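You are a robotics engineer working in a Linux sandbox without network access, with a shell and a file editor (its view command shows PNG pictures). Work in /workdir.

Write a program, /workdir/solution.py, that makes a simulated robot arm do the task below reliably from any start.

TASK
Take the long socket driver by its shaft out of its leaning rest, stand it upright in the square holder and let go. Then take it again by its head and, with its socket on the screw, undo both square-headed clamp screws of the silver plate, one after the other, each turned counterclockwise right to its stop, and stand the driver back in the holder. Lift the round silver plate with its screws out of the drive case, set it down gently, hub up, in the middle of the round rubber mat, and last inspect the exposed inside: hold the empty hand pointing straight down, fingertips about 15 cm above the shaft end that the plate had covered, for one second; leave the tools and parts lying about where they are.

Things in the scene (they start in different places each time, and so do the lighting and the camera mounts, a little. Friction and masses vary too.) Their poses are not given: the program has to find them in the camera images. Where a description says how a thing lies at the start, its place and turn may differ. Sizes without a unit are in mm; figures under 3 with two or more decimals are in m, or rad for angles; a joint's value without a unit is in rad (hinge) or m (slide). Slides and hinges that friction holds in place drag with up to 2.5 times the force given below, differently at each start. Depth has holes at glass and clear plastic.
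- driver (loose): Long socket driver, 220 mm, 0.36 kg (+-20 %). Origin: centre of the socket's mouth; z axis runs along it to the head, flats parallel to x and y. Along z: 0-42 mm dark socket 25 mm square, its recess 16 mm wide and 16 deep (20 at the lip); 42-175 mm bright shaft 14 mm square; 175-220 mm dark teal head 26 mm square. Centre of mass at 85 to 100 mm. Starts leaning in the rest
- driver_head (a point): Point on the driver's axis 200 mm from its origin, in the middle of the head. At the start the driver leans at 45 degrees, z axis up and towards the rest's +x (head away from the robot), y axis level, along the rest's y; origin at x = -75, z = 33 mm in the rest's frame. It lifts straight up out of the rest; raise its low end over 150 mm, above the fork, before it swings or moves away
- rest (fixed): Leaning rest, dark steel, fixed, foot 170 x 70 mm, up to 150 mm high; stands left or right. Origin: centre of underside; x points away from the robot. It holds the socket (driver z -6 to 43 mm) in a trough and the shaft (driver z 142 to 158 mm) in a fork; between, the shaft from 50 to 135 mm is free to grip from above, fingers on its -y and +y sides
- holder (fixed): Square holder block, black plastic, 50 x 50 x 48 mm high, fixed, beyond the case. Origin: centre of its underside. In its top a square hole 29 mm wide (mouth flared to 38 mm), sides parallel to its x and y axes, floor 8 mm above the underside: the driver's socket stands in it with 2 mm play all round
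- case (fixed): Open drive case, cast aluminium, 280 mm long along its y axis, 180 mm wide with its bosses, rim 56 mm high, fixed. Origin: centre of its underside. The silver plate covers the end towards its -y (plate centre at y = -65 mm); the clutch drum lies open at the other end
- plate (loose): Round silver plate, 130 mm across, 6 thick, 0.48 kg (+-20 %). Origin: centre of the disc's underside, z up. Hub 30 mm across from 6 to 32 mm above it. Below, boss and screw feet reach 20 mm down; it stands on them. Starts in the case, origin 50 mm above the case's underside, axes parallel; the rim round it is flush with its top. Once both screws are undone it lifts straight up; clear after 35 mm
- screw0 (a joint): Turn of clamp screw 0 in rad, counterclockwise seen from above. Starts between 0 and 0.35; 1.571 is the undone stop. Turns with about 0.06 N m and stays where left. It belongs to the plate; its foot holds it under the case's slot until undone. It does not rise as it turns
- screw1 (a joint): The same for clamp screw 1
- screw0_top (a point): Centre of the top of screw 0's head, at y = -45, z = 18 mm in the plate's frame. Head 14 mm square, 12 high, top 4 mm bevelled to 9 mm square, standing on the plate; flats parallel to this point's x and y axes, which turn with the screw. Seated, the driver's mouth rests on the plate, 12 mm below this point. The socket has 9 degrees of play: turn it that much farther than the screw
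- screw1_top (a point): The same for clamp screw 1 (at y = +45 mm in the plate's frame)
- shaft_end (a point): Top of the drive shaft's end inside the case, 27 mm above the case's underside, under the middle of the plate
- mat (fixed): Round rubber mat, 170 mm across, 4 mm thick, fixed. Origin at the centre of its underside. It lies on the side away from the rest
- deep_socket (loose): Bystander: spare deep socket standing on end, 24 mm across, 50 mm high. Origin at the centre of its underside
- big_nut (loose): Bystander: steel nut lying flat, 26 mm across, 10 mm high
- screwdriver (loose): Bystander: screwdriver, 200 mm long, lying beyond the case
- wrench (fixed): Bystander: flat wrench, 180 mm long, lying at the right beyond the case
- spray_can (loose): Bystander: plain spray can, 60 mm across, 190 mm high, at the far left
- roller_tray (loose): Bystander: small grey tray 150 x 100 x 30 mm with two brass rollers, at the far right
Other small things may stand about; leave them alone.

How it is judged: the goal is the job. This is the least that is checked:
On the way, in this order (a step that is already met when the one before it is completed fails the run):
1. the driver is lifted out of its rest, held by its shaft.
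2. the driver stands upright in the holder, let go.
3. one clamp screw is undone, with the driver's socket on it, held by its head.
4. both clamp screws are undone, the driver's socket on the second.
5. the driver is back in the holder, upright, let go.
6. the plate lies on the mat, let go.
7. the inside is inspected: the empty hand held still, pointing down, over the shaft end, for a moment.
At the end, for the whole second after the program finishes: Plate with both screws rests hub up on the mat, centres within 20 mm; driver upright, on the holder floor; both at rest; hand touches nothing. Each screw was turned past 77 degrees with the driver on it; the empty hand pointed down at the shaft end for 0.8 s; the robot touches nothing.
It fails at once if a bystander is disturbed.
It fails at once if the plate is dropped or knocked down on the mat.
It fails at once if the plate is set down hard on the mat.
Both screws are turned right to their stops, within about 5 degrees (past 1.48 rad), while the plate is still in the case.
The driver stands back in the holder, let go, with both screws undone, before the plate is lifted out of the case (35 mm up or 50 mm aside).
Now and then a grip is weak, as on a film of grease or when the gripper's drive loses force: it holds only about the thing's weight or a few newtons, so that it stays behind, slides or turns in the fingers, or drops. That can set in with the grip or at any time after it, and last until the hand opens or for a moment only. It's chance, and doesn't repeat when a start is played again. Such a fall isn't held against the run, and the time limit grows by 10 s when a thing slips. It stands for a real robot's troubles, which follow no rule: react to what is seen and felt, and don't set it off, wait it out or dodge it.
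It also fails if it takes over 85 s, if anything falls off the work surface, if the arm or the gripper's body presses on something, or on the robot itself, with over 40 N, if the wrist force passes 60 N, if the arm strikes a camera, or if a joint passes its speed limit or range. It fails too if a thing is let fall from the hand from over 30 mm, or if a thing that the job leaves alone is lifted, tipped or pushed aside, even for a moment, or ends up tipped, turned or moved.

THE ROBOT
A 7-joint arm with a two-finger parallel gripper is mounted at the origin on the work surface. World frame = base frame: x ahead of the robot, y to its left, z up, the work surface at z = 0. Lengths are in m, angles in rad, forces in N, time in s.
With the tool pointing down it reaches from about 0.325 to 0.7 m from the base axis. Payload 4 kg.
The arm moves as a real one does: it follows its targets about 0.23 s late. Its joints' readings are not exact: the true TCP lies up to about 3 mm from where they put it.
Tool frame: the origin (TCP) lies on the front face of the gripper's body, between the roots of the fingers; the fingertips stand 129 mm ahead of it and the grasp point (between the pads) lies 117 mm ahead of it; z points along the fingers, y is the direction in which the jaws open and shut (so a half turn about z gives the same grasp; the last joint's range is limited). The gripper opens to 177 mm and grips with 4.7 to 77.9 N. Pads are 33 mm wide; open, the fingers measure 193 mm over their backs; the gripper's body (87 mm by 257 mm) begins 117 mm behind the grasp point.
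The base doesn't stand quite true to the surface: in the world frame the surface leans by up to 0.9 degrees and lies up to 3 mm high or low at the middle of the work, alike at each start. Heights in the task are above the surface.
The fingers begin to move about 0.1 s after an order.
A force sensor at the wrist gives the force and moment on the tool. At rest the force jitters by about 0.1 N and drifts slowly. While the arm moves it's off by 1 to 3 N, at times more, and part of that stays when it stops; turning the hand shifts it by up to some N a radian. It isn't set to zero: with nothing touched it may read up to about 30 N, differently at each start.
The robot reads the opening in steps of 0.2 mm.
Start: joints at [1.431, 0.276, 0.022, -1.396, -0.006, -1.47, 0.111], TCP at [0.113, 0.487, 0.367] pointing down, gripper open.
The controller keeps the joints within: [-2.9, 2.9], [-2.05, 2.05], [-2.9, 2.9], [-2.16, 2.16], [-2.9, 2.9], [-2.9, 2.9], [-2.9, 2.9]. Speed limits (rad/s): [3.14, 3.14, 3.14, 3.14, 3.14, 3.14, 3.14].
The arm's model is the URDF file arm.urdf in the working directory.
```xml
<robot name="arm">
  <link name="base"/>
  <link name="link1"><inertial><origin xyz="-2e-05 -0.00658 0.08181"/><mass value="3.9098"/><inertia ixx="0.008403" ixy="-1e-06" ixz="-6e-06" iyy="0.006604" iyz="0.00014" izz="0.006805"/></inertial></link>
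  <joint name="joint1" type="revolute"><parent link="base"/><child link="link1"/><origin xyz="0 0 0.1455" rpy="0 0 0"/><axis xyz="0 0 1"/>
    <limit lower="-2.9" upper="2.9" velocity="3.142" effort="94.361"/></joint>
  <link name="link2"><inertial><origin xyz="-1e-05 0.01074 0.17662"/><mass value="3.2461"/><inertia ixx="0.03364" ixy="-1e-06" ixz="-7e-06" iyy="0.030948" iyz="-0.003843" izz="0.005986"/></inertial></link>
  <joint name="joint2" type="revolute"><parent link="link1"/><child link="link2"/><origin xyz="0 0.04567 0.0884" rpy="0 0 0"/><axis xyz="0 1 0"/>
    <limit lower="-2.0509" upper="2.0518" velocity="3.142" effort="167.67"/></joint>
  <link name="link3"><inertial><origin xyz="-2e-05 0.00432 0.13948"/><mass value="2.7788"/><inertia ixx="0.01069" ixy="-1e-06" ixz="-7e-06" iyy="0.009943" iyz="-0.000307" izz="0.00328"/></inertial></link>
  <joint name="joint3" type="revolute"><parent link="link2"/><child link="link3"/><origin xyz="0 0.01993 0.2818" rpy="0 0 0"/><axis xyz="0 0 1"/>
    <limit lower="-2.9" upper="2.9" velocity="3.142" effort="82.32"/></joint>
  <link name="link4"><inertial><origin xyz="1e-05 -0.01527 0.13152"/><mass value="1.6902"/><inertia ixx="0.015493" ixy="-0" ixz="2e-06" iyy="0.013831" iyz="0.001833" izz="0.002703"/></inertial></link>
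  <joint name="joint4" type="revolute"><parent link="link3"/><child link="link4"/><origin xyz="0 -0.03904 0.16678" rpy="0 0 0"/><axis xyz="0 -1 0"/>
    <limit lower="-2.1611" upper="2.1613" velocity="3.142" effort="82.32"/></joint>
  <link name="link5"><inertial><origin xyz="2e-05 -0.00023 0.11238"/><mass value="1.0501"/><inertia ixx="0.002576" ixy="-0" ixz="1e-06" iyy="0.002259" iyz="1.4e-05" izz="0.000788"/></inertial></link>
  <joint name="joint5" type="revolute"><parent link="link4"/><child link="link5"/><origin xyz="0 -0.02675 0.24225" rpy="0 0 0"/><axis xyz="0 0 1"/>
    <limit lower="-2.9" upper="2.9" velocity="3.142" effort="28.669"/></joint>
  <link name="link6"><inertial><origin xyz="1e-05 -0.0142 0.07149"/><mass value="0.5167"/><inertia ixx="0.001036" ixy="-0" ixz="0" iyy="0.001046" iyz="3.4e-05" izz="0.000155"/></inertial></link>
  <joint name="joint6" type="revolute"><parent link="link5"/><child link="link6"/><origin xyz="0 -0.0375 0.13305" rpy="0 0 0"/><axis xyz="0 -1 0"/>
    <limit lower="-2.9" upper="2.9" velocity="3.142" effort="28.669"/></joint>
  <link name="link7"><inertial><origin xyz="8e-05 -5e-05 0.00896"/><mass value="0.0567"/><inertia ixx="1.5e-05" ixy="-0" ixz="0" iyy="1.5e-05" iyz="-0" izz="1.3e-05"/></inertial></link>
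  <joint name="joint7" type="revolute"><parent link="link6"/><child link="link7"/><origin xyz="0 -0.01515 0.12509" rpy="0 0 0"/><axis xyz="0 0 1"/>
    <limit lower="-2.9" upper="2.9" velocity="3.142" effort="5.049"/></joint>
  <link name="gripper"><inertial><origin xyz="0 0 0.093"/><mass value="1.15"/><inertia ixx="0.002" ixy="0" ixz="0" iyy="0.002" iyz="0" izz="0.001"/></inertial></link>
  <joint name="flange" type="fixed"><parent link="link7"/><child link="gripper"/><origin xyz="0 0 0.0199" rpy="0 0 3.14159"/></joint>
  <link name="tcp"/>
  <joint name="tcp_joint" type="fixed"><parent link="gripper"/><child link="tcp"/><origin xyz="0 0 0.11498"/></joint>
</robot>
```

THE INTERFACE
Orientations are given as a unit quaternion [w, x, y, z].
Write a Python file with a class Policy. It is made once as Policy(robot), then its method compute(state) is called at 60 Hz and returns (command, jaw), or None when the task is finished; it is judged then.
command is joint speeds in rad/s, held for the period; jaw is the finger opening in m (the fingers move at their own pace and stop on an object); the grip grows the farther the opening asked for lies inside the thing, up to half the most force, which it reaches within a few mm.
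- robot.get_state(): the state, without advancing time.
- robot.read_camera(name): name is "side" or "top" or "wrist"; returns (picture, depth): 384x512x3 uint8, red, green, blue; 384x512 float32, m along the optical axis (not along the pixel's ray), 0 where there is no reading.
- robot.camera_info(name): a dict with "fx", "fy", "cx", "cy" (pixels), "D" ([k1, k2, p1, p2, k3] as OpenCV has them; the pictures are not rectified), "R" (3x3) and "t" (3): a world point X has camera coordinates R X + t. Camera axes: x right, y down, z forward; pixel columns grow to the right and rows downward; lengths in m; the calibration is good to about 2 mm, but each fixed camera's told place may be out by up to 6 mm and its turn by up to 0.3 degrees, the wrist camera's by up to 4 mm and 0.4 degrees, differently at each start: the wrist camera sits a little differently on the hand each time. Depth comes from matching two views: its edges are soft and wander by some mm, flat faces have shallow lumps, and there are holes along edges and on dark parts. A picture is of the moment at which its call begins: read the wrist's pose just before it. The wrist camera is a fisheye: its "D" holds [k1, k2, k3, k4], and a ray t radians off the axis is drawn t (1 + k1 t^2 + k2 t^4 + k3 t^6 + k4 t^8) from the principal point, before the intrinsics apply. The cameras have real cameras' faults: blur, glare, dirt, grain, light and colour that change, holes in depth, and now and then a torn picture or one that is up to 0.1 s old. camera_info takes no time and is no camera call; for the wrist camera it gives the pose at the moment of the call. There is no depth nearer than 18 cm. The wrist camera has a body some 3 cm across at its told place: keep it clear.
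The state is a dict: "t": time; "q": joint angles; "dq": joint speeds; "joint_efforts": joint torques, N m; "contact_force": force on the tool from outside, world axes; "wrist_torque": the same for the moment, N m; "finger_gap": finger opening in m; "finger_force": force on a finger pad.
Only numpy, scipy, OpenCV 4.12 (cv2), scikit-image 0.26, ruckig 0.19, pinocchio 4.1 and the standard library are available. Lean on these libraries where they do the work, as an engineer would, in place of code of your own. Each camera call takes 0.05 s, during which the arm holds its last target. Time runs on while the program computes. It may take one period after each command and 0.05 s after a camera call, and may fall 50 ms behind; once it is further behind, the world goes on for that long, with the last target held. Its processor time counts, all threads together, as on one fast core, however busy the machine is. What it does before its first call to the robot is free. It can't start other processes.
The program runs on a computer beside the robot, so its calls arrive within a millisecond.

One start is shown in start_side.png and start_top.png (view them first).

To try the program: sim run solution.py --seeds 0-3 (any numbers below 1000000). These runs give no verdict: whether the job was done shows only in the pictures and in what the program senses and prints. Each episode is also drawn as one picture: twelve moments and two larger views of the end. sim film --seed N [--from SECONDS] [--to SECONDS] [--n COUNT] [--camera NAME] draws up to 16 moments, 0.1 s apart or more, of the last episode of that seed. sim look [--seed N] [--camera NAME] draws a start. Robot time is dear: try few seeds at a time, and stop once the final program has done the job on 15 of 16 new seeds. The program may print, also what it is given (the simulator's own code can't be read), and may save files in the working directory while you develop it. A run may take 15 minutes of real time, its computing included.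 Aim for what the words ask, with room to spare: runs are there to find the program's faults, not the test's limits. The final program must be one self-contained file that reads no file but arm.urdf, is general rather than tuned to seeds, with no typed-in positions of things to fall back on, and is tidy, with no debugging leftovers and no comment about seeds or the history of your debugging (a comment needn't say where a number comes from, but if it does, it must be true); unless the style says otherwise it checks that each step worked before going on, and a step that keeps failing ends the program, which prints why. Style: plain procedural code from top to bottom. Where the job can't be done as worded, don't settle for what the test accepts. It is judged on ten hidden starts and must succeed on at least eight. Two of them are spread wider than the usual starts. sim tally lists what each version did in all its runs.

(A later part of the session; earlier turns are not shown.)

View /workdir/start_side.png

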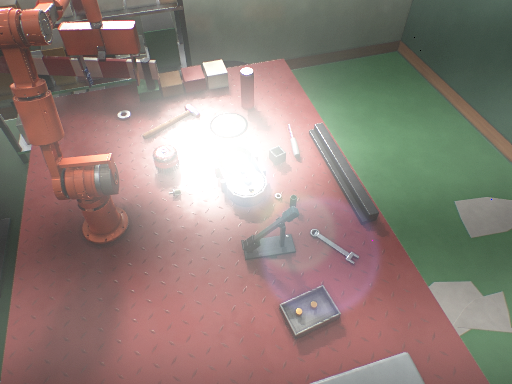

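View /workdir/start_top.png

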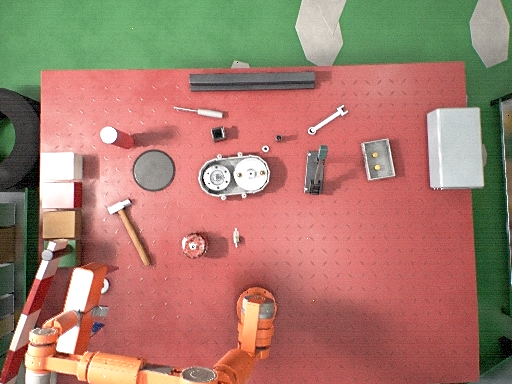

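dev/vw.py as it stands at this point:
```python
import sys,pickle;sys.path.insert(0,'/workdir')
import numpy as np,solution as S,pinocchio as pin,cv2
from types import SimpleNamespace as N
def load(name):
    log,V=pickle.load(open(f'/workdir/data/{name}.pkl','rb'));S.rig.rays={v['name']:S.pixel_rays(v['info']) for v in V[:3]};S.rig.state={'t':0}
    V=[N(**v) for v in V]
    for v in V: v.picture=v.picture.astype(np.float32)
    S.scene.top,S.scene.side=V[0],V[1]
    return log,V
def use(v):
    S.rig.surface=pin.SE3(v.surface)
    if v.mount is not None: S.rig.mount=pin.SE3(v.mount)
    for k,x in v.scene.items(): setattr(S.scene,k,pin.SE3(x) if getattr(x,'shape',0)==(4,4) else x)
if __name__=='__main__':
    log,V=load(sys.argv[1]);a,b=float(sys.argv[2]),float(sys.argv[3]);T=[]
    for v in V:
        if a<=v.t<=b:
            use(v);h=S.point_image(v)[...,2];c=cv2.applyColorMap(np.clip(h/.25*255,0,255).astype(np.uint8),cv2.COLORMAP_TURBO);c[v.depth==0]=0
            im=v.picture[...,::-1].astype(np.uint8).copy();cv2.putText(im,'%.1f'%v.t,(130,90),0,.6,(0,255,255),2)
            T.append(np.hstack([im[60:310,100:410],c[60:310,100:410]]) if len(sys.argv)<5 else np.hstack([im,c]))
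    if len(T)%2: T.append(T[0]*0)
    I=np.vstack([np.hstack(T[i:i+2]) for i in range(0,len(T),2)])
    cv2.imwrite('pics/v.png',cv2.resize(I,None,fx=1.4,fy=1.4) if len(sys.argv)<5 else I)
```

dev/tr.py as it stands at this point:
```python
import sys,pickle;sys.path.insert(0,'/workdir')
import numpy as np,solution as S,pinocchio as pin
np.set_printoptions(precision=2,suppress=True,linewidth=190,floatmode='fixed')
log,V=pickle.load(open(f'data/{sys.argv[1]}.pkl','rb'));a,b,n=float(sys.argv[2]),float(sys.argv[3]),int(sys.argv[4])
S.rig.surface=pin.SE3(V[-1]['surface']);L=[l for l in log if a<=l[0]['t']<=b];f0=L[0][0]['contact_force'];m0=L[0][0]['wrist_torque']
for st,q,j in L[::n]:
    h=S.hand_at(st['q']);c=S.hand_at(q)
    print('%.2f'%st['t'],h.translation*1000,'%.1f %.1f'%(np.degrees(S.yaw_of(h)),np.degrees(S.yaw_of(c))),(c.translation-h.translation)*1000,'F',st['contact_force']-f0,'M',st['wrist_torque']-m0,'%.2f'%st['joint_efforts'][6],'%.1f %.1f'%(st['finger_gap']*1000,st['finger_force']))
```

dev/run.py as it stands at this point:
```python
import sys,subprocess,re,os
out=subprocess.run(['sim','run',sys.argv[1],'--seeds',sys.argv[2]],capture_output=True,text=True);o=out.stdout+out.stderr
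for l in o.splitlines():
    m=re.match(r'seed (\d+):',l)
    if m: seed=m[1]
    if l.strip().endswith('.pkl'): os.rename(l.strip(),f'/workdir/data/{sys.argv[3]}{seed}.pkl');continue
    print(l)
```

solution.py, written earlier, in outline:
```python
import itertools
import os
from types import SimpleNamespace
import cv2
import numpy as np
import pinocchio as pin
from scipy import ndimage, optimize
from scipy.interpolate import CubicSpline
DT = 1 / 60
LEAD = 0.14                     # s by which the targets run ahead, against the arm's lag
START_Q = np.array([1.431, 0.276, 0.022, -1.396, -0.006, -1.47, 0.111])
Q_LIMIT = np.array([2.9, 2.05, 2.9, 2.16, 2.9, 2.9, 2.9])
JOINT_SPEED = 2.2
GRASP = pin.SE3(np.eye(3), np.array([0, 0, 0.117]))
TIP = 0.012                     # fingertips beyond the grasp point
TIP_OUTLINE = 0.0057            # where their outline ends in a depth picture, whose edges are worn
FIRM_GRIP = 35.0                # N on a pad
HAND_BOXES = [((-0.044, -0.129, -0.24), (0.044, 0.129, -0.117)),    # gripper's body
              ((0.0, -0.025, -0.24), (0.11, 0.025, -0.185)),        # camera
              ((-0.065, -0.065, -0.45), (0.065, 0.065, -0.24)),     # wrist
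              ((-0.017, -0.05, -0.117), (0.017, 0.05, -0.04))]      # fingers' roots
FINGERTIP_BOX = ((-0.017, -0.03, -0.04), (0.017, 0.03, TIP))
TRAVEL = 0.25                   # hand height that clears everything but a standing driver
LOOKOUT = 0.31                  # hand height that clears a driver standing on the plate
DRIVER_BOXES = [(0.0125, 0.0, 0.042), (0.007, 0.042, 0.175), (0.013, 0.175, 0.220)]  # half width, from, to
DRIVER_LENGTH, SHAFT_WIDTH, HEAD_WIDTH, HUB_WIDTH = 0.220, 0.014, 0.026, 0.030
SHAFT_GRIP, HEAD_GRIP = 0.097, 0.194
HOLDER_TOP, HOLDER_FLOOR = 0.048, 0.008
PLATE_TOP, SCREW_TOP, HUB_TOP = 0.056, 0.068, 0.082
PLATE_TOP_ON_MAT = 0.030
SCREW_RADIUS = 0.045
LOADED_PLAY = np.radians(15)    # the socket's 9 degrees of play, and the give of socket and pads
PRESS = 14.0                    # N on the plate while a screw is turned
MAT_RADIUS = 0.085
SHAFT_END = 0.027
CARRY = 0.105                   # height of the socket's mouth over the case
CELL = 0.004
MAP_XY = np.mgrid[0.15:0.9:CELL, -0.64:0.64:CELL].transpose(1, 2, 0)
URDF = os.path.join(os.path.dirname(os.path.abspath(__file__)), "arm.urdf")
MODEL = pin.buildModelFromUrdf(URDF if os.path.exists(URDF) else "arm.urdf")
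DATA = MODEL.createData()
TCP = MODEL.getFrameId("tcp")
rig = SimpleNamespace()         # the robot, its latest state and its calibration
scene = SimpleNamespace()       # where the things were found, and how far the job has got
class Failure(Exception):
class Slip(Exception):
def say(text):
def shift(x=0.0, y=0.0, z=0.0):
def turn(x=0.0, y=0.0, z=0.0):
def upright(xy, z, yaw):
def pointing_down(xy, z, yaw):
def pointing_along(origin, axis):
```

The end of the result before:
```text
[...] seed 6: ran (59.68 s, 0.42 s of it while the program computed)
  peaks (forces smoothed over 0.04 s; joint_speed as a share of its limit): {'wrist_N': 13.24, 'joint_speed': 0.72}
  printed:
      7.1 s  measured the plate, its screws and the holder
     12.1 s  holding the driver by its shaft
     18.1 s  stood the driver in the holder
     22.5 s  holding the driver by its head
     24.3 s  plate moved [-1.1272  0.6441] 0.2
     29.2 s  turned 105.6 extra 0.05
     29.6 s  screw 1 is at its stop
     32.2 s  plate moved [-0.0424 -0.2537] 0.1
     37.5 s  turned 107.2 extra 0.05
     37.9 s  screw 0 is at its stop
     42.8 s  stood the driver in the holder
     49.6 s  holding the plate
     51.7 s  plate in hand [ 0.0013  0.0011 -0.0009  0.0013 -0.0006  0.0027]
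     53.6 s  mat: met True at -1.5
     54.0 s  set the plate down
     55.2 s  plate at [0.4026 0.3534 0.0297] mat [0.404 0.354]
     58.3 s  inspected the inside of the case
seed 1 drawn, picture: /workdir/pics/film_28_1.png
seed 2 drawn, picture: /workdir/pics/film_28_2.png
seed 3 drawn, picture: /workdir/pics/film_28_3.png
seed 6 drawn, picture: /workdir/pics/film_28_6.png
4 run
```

```bash
cd /workdir; cat > dev/ang.py <<'E'
import sys,time;sys.path.insert(0,'dev')
from vw import *
np.set_printoptions(precision=1,suppress=True)
T=[]
for name in sys.argv[1:]:
    log,V=load(name)
    c=[v for v in V if v.name=='wrist' and .0275<v.gap<.032 and v.t>35]
    if not c: print(name,'none');continue
    v=c[-1];use(v);p=S.plate_around(S.scene_points(v),S.hand_at(v.q).translation[:2])
    S.rig.surface=S.rig.surface*p*S.shift(z=-.056);H=S.height_image(v);P=[];A=[]
    for s in (1,-1):
        o=S.outline(v,H,np.array([s*.045,0]),.013,.061,.0625);P.append(o.mean(0));A.append(np.angle(S.squareness(o))/4)
        xy=np.mgrid[-.013:.013:.0002,-.013:.013:.0002].transpose(1,2,0)+P[-1]
        T.append(S.sample(v,v.picture,S.level_plane(xy,.064),cv2.INTER_CUBIC).clip(0,255).astype(np.uint8)[...,::-1])
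    print(name,np.degrees(np.array(A)-S.bearing(P[0]-P[1])))
while len(T)%8:T.append(T[0]*0)
cv2.imwrite('pics/v.png',np.vstack([np.hstack(T[i:i+8]) for i in range(0,len(T),8)]))
E
python dev/ang.py L1 L2 L3 L6; python dev/tr.py L3 12.4 24.5 15 | cut -c1-125
```

View /workdir/pics/v.png

View /workdir/pics/film_28_3.png

```text
L1 [-9.   2.3]
L2 [14.4 -3. ]
L3 [-2.  13.3]
L6 [-0.2 -8.3]
12.40 [ 523.67 -351.74  244.08] 11.0 10.8 [0.49 0.03 5.54] F [0.00 0.00 0.00] M [0.00 0.00 0.00] -0.07 13.9 38.9
12.75 [ 523.68 -351.72  249.78] 10.8 10.8 [0.49 0.01 0.22] F [-0.20 -0.60 -2.16] M [-0.01  0.01  0.00] 0.16 13.9 38.9
13.00 [ 524.74 -352.06  251.21] 10.6 10.4 [ 0.25  2.58 -1.21] F [-0.03 -0.47 -1.73] M [-0.03 -0.01 -0.01] 0.16 13.9 38.9
13.25 [ 525.60 -346.72  250.43] 9.1 8.4 [ 3.47  8.22 -0.42] F [-1.51 -1.61 -2.13] M [-0.07  0.10  0.00] 0.16 13.9 38.9
13.50 [ 532.92 -325.19  250.23] 6.0 4.1 [ 4.95 10.44 -0.23] F [ 0.94  0.67 -2.12] M [-0.02  0.07  0.01] 0.16 13.9 38.9
13.75 [ 544.16 -292.72  250.34] 0.1 -2.4 [ 7.51 15.19 -0.34] F [-1.01 -2.70  0.20] M [0.06 0.21 0.00] 0.16 13.9 38.9
14.00 [ 560.44 -247.84  250.48] -8.3 -11.0 [ 9.38 19.29 -0.48] F [-1.95  0.35 -1.03] M [0.20 0.32 0.02] 0.16 13.9 38.9
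14.25 [ 580.34 -193.25  250.56] -17.8 -20.9 [10.70 21.92 -0.56] F [-1.57 -0.74 -2.52] M [0.40 0.46 0.03] 0.16 13.9 38.9
14.50 [ 602.19 -133.11  252.03] -28.4 -31.7 [11.38 22.56 -2.04] F [-1.61  0.31 -1.32] M [0.57 0.70 0.02] 0.17 13.9 38.9
14.75 [624.21 -70.18 251.10] -39.3 -42.8 [11.30 18.81 -1.10] F [-0.92  3.20 -1.44] M [0.93 0.65 0.10] 0.17 13.9 38.9
15.00 [646.56 -13.83 251.15] -50.3 -53.4 [ 8.49 15.11 -1.14] F [-0.05  0.28 -2.50] M [1.03 0.56 0.17] 0.16 13.9 38.9
15.25 [663.66  32.69 250.67] -60.2 -62.7 [ 6.91 10.63 -0.70] F [-2.11 -0.76 -2.31] M [1.17 0.61 0.13] 0.15 13.9 38.9
15.50 [676.56  66.89 250.37] -68.1 -69.5 [ 4.93  5.46 -0.30] F [ 0.70 -0.01 -1.15] M [1.27 0.55 0.12] 0.15 13.9 38.9
15.75 [684.50  87.37 250.28] -73.0 -73.4 [ 2.76  0.59 -0.24] F [-0.47 -0.61 -1.68] M [1.31 0.52 0.13] 0.15 13.9 38.9
16.00 [688.30  94.17 250.06] -74.9 -74.7 [ 0.67 -1.33 -6.76] F [-0.02 -0.71 -1.00] M [1.26 0.48 0.13] 0.15 13.9 38.9
16.25 [689.88  93.69 220.18] -75.3 -74.8 [ -0.82  -0.62 -24.38] F [ 0.17 -0.99  0.90] M [1.26 0.48 0.13] 0.15 13.9 38.9
16.50 [689.43  92.59 170.06] -75.0 -74.8 [-0.37  0.47 -6.78] F [-1.21 -0.68 -3.15] M [1.49 0.54 0.15] 0.16 13.9 38.9
16.75 [689.34  92.59 161.91] -75.0 -74.8 [-0.28  0.47  0.78] F [-0.35 -0.57 -2.07] M [1.36 0.53 0.12] 0.04 13.9 38.9
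17.10 [689.34  92.61 161.93] -74.7 -74.8 [-0.21  0.22 -1.44] F [-0.65 -0.22 -1.77] M [1.36 0.54 0.11] -0.09 13.9 38.9
17.35 [689.42  93.15 155.01] -74.8 -74.8 [-0.29 -0.32 -5.58] F [-0.31 -1.03 -1.66] M [1.33 0.52 0.13] 0.15 13.9 38.9
17.60 [688.93  93.43 142.30] -74.8 -74.8 [ 0.20 -0.61 -4.13] F [-0.74  0.16 -1.61] M [1.32 0.51 0.13] 0.15 13.9 38.9
17.85 [688.86  93.54 130.76] -74.8 -74.8 [ 0.26 -0.72 -3.83] F [-1.39  0.55 -1.26] M [1.31 0.50 0.12] 0.16 13.9 38.9
18.10 [689.03  93.55 119.69] -74.6 -74.8 [ 0.10 -0.72 -4.01] F [-1.77 -0.45 -1.50] M [1.31 0.53 0.11] 0.16 13.9 38.9
18.35 [688.95  93.67 108.85] -74.5 -74.8 [ 0.17 -0.84 -1.28] F [-0.38  0.09 -1.98] M [1.39 0.54 0.11] 0.15 13.9 38.9
18.60 [689.14  93.70 104.67] -74.4 -74.8 [-0.01 -0.88 -1.59] F [-0.25 -0.19 -1.59] M [1.30 0.54 0.10] 0.16 13.9 38.9
18.85 [689.23  93.55 101.45] -74.5 -74.8 [-0.10 -0.72 -2.87] F [-2.36  0.20  3.68] M [ 0.67  0.76 -0.13] 0.29 13.9 39.0
19.10 [689.06  93.81 101.42] -74.6 -74.8 [ 0.07 -0.98  0.01] F [-2.26  0.17  7.12] M [ 0.11  0.62 -0.12] -0.05 13.9 39.0
19.35 [689.99  93.38  99.75] -74.6 -74.8 [-0.86 -0.55  1.68] F [-1.07 -0.91  2.34] M [0.72 0.36 0.09] -0.16 51.8 0.0
19.60 [688.98  91.70  99.64] -74.7 -74.8 [-0.35  2.95  3.68] F [-0.30 -0.45  1.78] M [0.77 0.34 0.11] -0.16 60.0 0.0
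19.85 [684.52 106.90 115.91] -74.7 -74.8 [-2.90 13.49 14.35] F [ 0.94 -1.58  0.85] M [0.76 0.35 0.12] -0.16 70.0 0.0
20.10 [678.76 129.61 151.27] -74.3 -74.8 [ 1.07 -2.70 27.30] F [-0.63 -1.41 -1.27] M [0.84 0.37 0.10] -0.16 70.0 0.0
20.35 [679.13 127.41 225.27] -74.7 -74.5 [ 0.71 -0.56 24.04] F [-0.95  0.10  1.17] M [0.71 0.33 0.12] -0.16 70.0 0.0
20.60 [679.54 128.09 262.71] -72.3 -68.6 [ 0.75 -2.80 -2.70] F [-0.43 -0.21  2.94] M [0.69 0.33 0.11] -0.16 70.0 0.0
20.85 [680.42 126.39 261.35] -60.7 -53.4 [ 1.07 -5.54 -1.35] F [-0.25 -0.71  2.12] M [0.70 0.41 0.11] -0.16 70.0 0.0
21.10 [681.92 120.39 261.94] -41.6 -33.1 [ 1.43 -6.36 -1.94] F [-1.38  0.04  2.38] M [0.53 0.44 0.08] -0.18 70.0 0.0
21.35 [681.74 111.33 260.61] -20.7 -13.0 [ 3.65 -4.81 -0.61] F [-0.50  1.09  0.55] M [0.32 0.33 0.06] -0.18 70.0 0.0
21.60 [684.82 101.66 265.16] -2.1 3.4 [ 2.26 -1.38 -5.16] F [-1.27 -1.46  3.29] M [-0.00  0.21  0.01] -0.17 70.0 0.0
21.85 [686.07  96.83 264.38] 10.4 12.9 [ 2.04 -0.07 -4.35] F [ 0.91 -0.68  2.17] M [0.01 0.09 0.01] -0.15 70.0 0.0
22.10 [686.64  95.27 263.70] 15.2 15.2 [ 1.66  0.60 -3.70] F [-0.13 -0.44  1.61] M [-0.02  0.06 -0.02] -0.16 70.0 0.0
22.35 [687.35  95.72 261.91] 15.4 15.2 [ 0.95  0.15 -1.93] F [-0.56  0.06  1.84] M [-0.01  0.04 -0.02] 0.15 70.0 0.0
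22.70 [689.52  96.37 247.05] 15.3 15.5 [ -0.60   0.68 -15.37] F [-0.36 -0.83  3.78] M [-0.01  0.05 -0.01] 0.09 52.6 0.0
22.95 [690.52  97.53 202.28] 15.5 15.7 [-0.95  0.75 -0.23] F [-0.38 -1.18  2.02] M [0.00 0.05 0.01] -0.15 50.0 0.0
23.20 [690.54  98.26 199.71] 15.6 15.7 [-0.97  0.02  2.29] F [-0.10 -0.35  1.82] M [ 0.01  0.06 -0.01] -0.14 50.0 0.0
23.45 [689.96  98.63 200.91] 15.6 15.7 [-0.39 -0.35  1.27] F [ 0.57 -0.18  0.09] M [ 0.01 -0.16 -0.02] -0.16 25.9 38.9
23.70 [687.67  98.27 209.79] 15.7 15.7 [ 1.90  0.01 12.54] F [-0.53 -1.18 -2.86] M [-0.04  0.08  0.00] -0.14 25.9 38.9
23.95 [688.79  98.74 249.23] 15.7 15.7 [ 0.78 -0.46  6.92] F [-0.00  0.63 -0.58] M [-0.01  0.06 -0.02] -0.15 25.9 38.9
24.20 [689.00  98.67 266.35] 15.7 15.6 [ 0.47 -0.41 -4.33] F [ 0.07 -0.43 -1.50] M [-0.02  0.04 -0.00] -0.15 25.9 38.9
24.45 [686.96  98.18 260.41] 13.8 10.7 [-6.15 -1.94  3.38] F [-0.09 -0.82 -2.38] M [ 0.03 -0.00  0.01] 0.16 25.9 38.9
```

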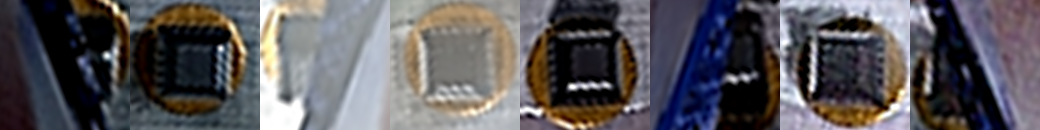

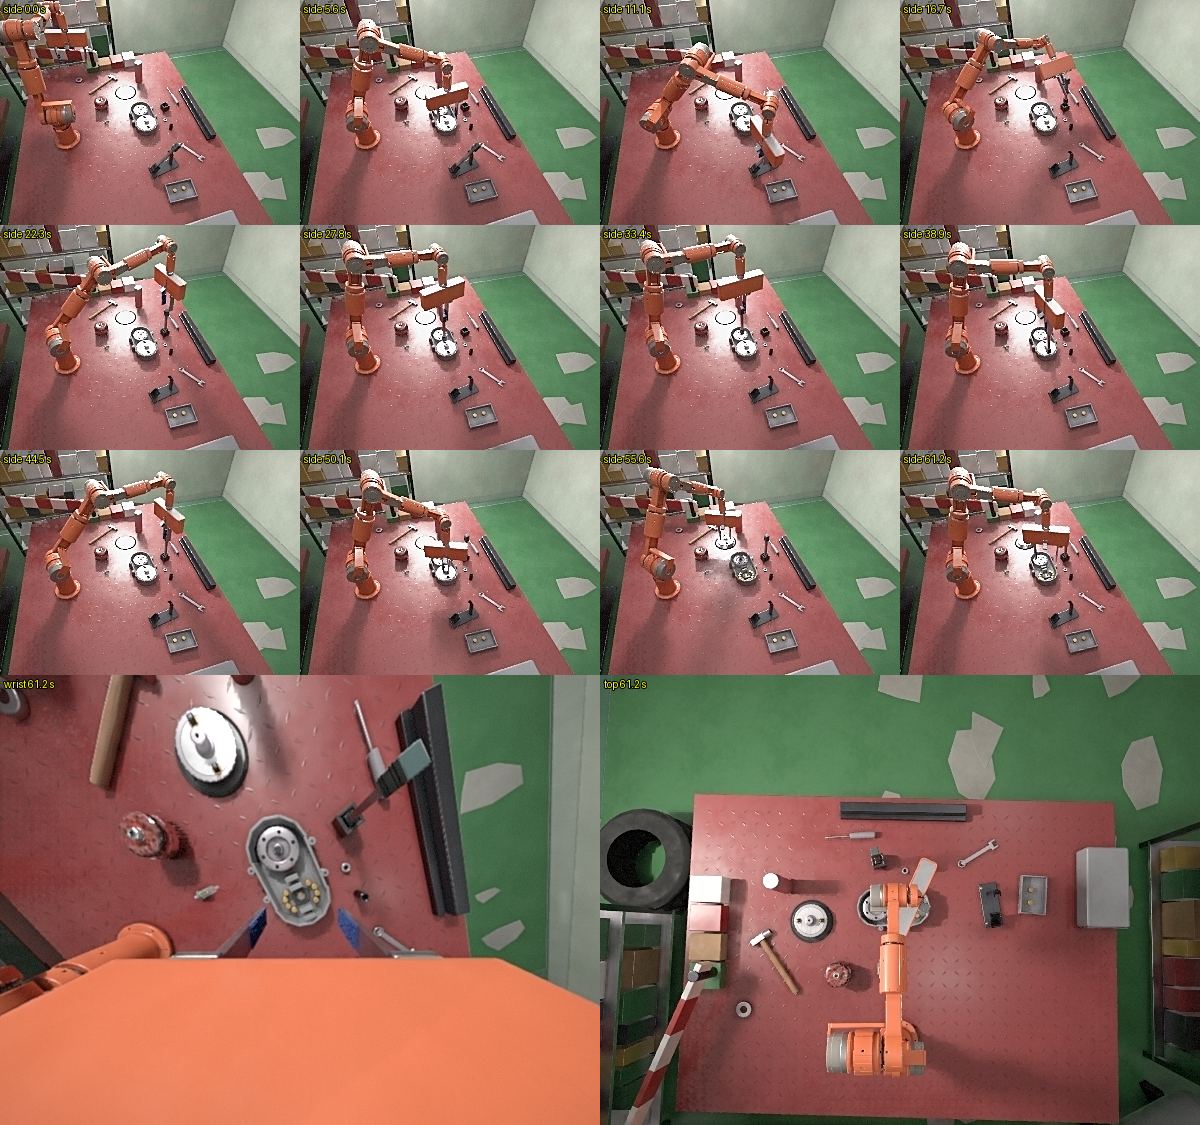

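```bash
cd /workdir; cat > dev/hook.py <<'E'
import json,random
cfg=json.load(open('/workdir/dev/inject.json'))
inj=dict(at=None,plan=None)
if cfg['drops']:
    m,a,b=random.SystemRandom().choice(cfg['drops']);inj['plan']=(m,random.SystemRandom().uniform(a,b))
_say=S.say
def say(t):
    _say(t)
    if inj['plan'] and inj['at'] is None and inj['plan'][0] in t:
        inj['at']=S.rig.state['t']+inj['plan'][1];print('   INJECT drop at %.1f'%inj['at'])
S.say=say
_c=S.Policy.compute
def compute(s,st):
    r=_c(s,st)
    if r is not None and inj['at'] and inj['at']<st['t']<inj['at']+.3:
        inj.setdefault('w',st['finger_gap']+.006)
        return r[0],inj['w']
    return r
S.Policy.compute=compute
_in=S.inspect
def inspect():
    yield from _in()
    if cfg['closeup']:
        y=S.yaw_of(S.hand_at(S.rig.q));S.rig.jaw=.17
        yield from S.travel(S.pointing_down(S.scene.shaft_end,.27,y),S.pointing_down(S.scene.mat,.27,y),S.pointing_down(S.scene.mat,.13,y))
        yield from S.look(4)
S.inspect=inspect
E
sed -i 's/c=\[v for v in V if v.name==.wrist. and .0275<v.gap<.032 and v.t>35\]/c=[v for v in V if v.gap>.16 and v.t>35]/' dev/ang.py
echo '{"closeup":1,"drops":[["by its shaft",0.8,2.6]]}' > dev/inject.json; python dev/run.py dev/logged.py 4,5,7,8 L | grep -v "plate moved\|plate in hand"; python dev/ang.py L4 L5 L7 L8
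```

```text
seed 4: ran (21.57 s, 0.62 s of it while the program computed)
  peaks (forces smoothed over 0.04 s; joint_speed as a share of its limit): {'wrist_N': 40.77, 'joint_speed': 0.74}
  printed:
      7.5 s  measured the plate, its screws and the holder
     12.0 s  slip of the driver: the grip is weak
     15.1 s  the driver lies at [0.3848 0.2118 0.0319] [0.6942 0.1446 0.7052]
     18.3 s  holding the driver by its shaft
       INJECT drop at 19.7
     20.3 s  stopped: the hand met something on its way
seed 5: ran (22.63 s, 0.95 s of it while the program computed)
  peaks (forces smoothed over 0.04 s; joint_speed as a share of its limit): {'wrist_N': 5.63, 'joint_speed': 0.71}
  printed:
      7.1 s  measured the plate, its screws and the holder
     12.0 s  holding the driver by its shaft
       INJECT drop at 13.6
     14.1 s  slip of the driver: it slid out of the fingers
     20.9 s  the driver lies at [0.5679 0.3935 0.0109] [0.7858 0.6185 0.0011]
     20.9 s  stopped: the driver lies where it cannot be grasped
seed 7: ran (48.3 s, 1.48 s of it while the program computed)
  peaks (forces smoothed over 0.04 s; joint_speed as a share of its limit): {'wrist_N': 8.12, 'joint_speed': 0.73}
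  printed:
      7.1 s  measured the plate, its screws and the holder
     12.3 s  holding the driver by its shaft
       INJECT drop at 13.5
     14.0 s  slip of the driver: it slid out of the fingers
     20.8 s  slip of the driver: the driver does not stand where it should
     26.9 s  slip of the driver: the driver does not stand where it should
     33.0 s  slip of the driver: the driver does not stand where it should
     39.1 s  slip of the driver: the driver does not stand where it should
     46.8 s  stopped: the hand cannot reach [0.58  0.484 0.252]
seed 8: ran (22.06 s, 0.96 s of it while the program computed)
  peaks (forces smoothed over 0.04 s; joint_speed as a share of its limit): {'wrist_N': 6.15, 'joint_speed': 0.73}
  printed:
      7.4 s  measured the plate, its screws and the holder
     12.2 s  holding the driver by its shaft
       INJECT drop at 14.8
     15.3 s  slip of the driver: it slid out of the fingers
     20.1 s  the driver lies at [ 0.5855 -0.0294  0.012 ] [ 0.1241 -0.9923  0.0044]
     20.1 s  stopped: the driver lies where it cannot be grasped
seed 4 drawn, picture: /workdir/pics/film_32_4.png
seed 5 drawn, picture: /workdir/pics/film_32_5.png
seed 7 drawn, picture: /workdir/pics/film_32_7.png
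seed 8 drawn, picture: /workdir/pics/film_32_8.png
4 run
L4 none
L5 none
L7 none
L8 none
Traceback (most recent call last):
  File "/workdir/dev/ang.py", line 17, in <module>
    cv2.imwrite('pics/v.png',np.vstack([np.hstack(T[i:i+8]) for i in range(0,len(T),8)]))
                             ~~~~~~~~~^^^^^^^^^^^^^^^^^^^^^^^^^^^^^^^^^^^^^^^^^^^^^^^^^^
ValueError: need at least one array to concatenate
```

```bash
cd /workdir; cat > dev/mos.py <<'E'
import sys;sys.path.insert(0,'dev')
from vw import *
T=[]
for a in sys.argv[1:]:
    n,t=a.split(':');log,V=load(n);v=min(V[2:],key=lambda v:abs(v.t-float(t)));use(v)
    h=S.point_image(v)[...,2];c=cv2.applyColorMap(np.clip(h/.2*255,0,255).astype(np.uint8),cv2.COLORMAP_TURBO);c[v.depth==0]=0
    im=v.picture[...,::-1].astype(np.uint8).copy();cv2.putText(im,'%s %.1f'%(n,v.t),(10,20),0,.6,(0,255,255),2);T.append(np.hstack([im[:300],c[:300]]))
if len(T)%2:T.append(T[0]*0)
cv2.imwrite('pics/v.png',np.vstack([np.hstack(T[i:i+2]) for i in range(0,len(T),2)]))
E
python dev/mos.py L5:17 L5:21 L7:17 L7:21 L8:18 L8:20; python dev/tr.py L4 19.5 20.6 4; sim film --seed 4 --from 19.5 --to 21 --n 12
```

View /workdir/pics/v.png

```text
19.50 [559.58  69.19 251.35] 14.7 14.2 [ 19.88 -26.99  -1.35] F [0.00 0.00 0.00] M [0.00 0.00 0.00] -0.17 13.9 38.9
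19.57 [571.87  48.82 251.19] 14.7 14.4 [ 17.85 -21.37  -1.18] F [-0.46  0.94 -0.28] M [-0.02  0.10 -0.01] -0.17 13.9 38.9
19.63 [582.73  28.53 251.30] 14.6 14.6 [ 15.39 -13.20  -1.29] F [ 2.03 -3.25  0.36] M [-0.43  0.19 -0.32] -0.17 13.9 39.0
19.70 [592.25  14.93 252.77] 14.8 14.8 [12.22 -8.89 -2.84] F [ 0.79 -0.95 -0.06] M [-0.13  0.20 -0.09] -0.17 13.9 39.0
19.77 [599.68   3.86 252.99] 14.6 14.9 [ 9.16 -4.09 -4.35] F [-0.28  0.24 -1.10] M [-0.20  0.34 -0.12] -0.17 13.9 38.9
19.83 [606.57  -4.08 254.38] 14.8 14.9 [  4.83   0.26 -10.35] F [0.97 0.79 4.78] M [ 0.03 -0.31 -0.05] -0.15 18.0 0.0
19.90 [608.53  -8.97 249.13] 15.7 15.0 [  3.96   3.58 -13.83] F [ 1.51 -0.38 -2.61] M [-0.36  0.65 -0.21] -0.15 19.4 3.4
19.97 [611.18 -10.88 243.65] 15.4 15.0 [  1.50   5.20 -20.66] F [1.00 0.85 1.33] M [-0.08  0.27 -0.01] -0.16 19.8 1.3
20.03 [612.05 -11.09 233.44] 15.0 15.0 [  0.63   5.41 -24.94] F [1.95 1.63 1.50] M [-0.12  0.37 -0.02] -0.16 19.8 1.3
20.10 [612.21 -10.54 219.96] 16.0 15.0 [  0.47   4.85 -26.26] F [1.45 0.33 0.94] M [-0.56  0.15  0.26] 0.33 17.7 15.9
20.17 [611.98  -8.67 204.71] 15.3 15.0 [  0.70   2.99 -24.19] F [2.38 1.39 1.84] M [-0.14  0.44  0.01] -0.15 16.9 37.8
20.23 [617.07  -7.24 195.91] 15.8 15.0 [ -4.39   1.55 -25.37] F [ 2.10  1.05 26.19] M [ 0.77 -3.92 -0.23] -0.17 16.7 38.9
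picture: /workdir/pics/part_0_4.png
```

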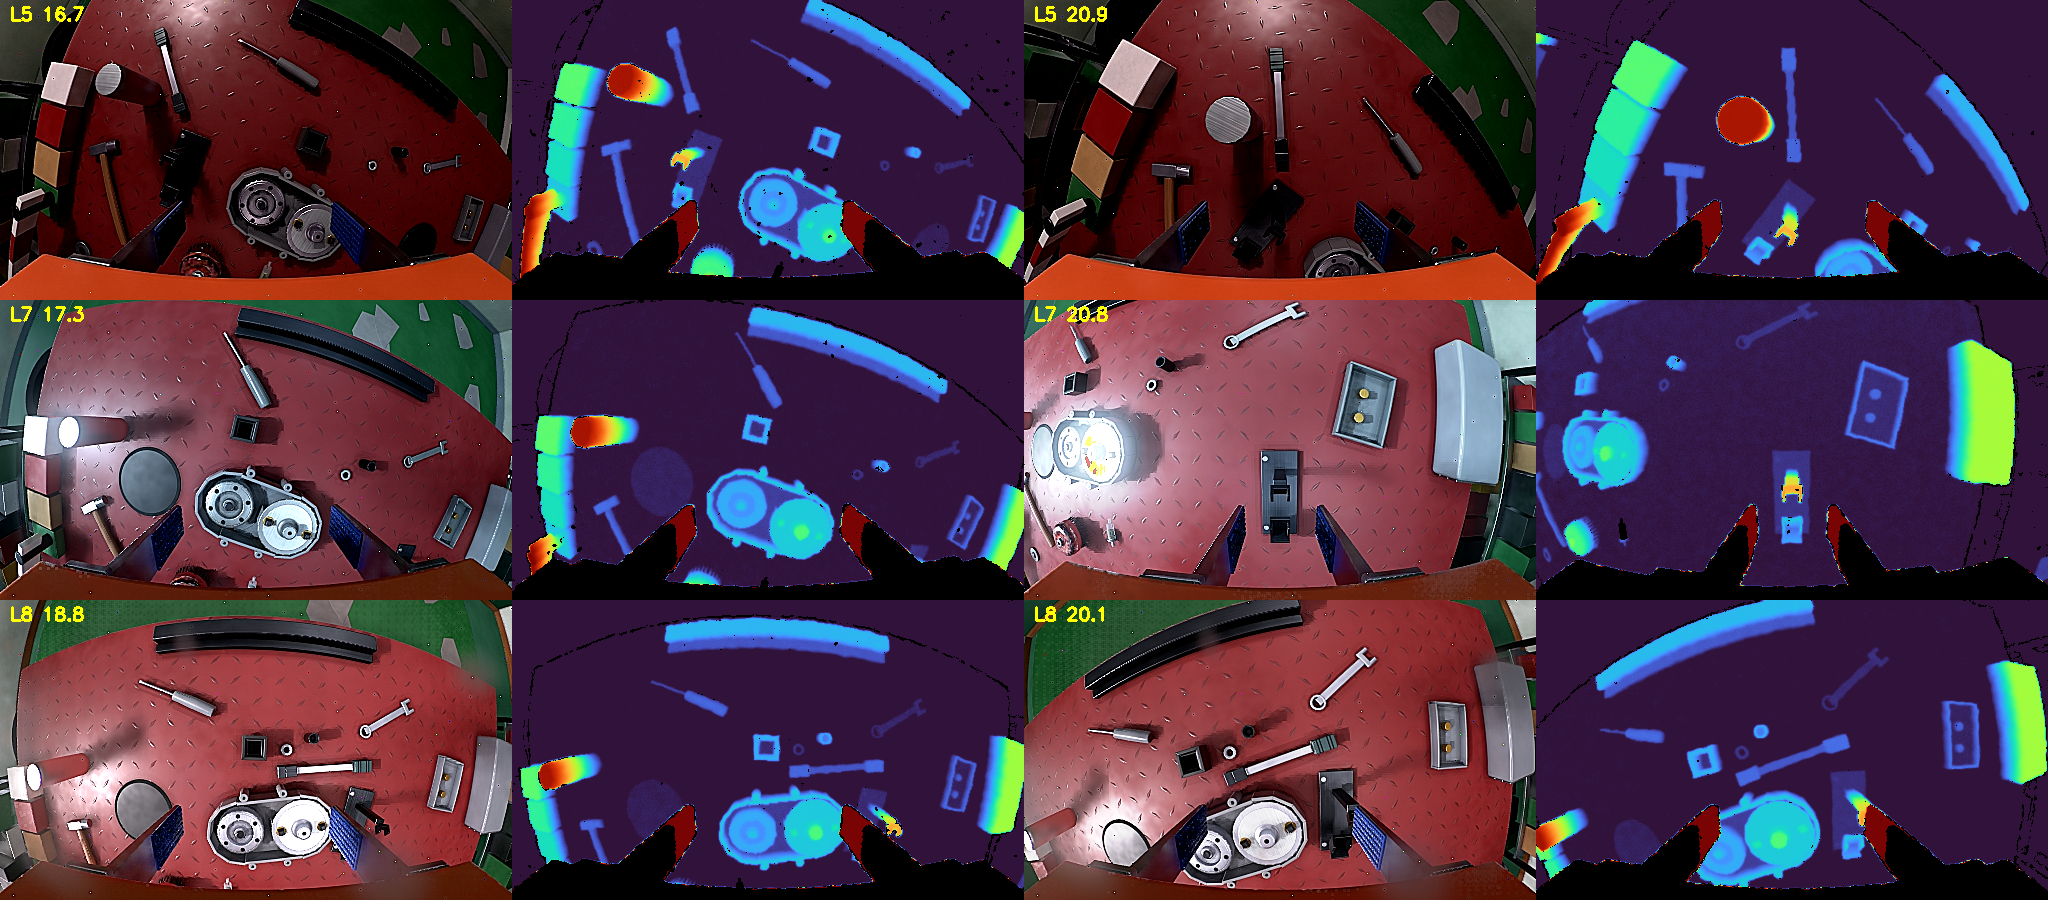

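```bash
cd /workdir; sim film --seed 7 --from 13.4 --to 16 --n 12; cat > dev/t9.py <<'E'
import sys,time;sys.path.insert(0,'dev')
from vw import *
from solution import *
np.set_printoptions(precision=3,suppress=True)
log,V=load('L8');v=V[-1];use(v)
driver=find_loose_driver(v,[]);driver=pointing_along(driver.translation, driver.rotation[:, 2])
points = scene_points(v, 0.025)
local = apply(driver.inverse(), points)
off_axis = length(local - np.clip(local, 0, [0, 0, DRIVER_LENGTH]))
obstacles = points[(points[:, 2] > 0.007) & (off_axis > 0.021) & (off_axis < 0.4)]
for slant in (45,65,88):
  for along in (.07,.097,.125):
    hand=shift(z=.006)*driver * shift(z=along) * turn(y=-np.radians(slant)) * turn(x=np.pi)
    print(slant,along,reachable(hand),reachable(at_height(hand,TRAVEL)),np.array([clearance(hand,obstacles,[b]) for b in HAND_BOXES+[FINGERTIP_BOX]]),holder_yaw_for(hand.actInv(driver)))
cv2.imwrite('pics/v.png',cv2.resize(cv2.applyColorMap(np.clip(scene.heights/.2*255,0,255).astype(np.uint8),cv2.COLORMAP_TURBO)[::-1,::-1],None,fx=3,fy=3))
E
python dev/t9.py
```

View /workdir/pics/v.png

View /workdir/pics/film_32_7.png

```text
picture: /workdir/pics/part_1_7.png
45 0.07 True True [0.    0.053 0.024 0.008 0.015] -1.5619504471386192
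45 0.097 True True [0.    0.071 0.036 0.027 0.021] -1.5619504471386192
45 0.125 True False [0.    0.094 0.052 0.029 0.033] -1.5619504471386192
65 0.07 True True [0.    0.043 0.01  0.004 0.014] -1.5619504471386192
65 0.097 True True [0.    0.044 0.021 0.018 0.021] -1.5619504471386192
65 0.125 True True [0.    0.054 0.03  0.032 0.033] -1.5619504471386192
88 0.07 True True [0.    0.043 0.003 0.002 0.015] None
88 0.097 True True [0.    0.043 0.03  0.006 0.021] None
88 0.125 True True [0.    0.043 0.032 0.024 0.035] None
```

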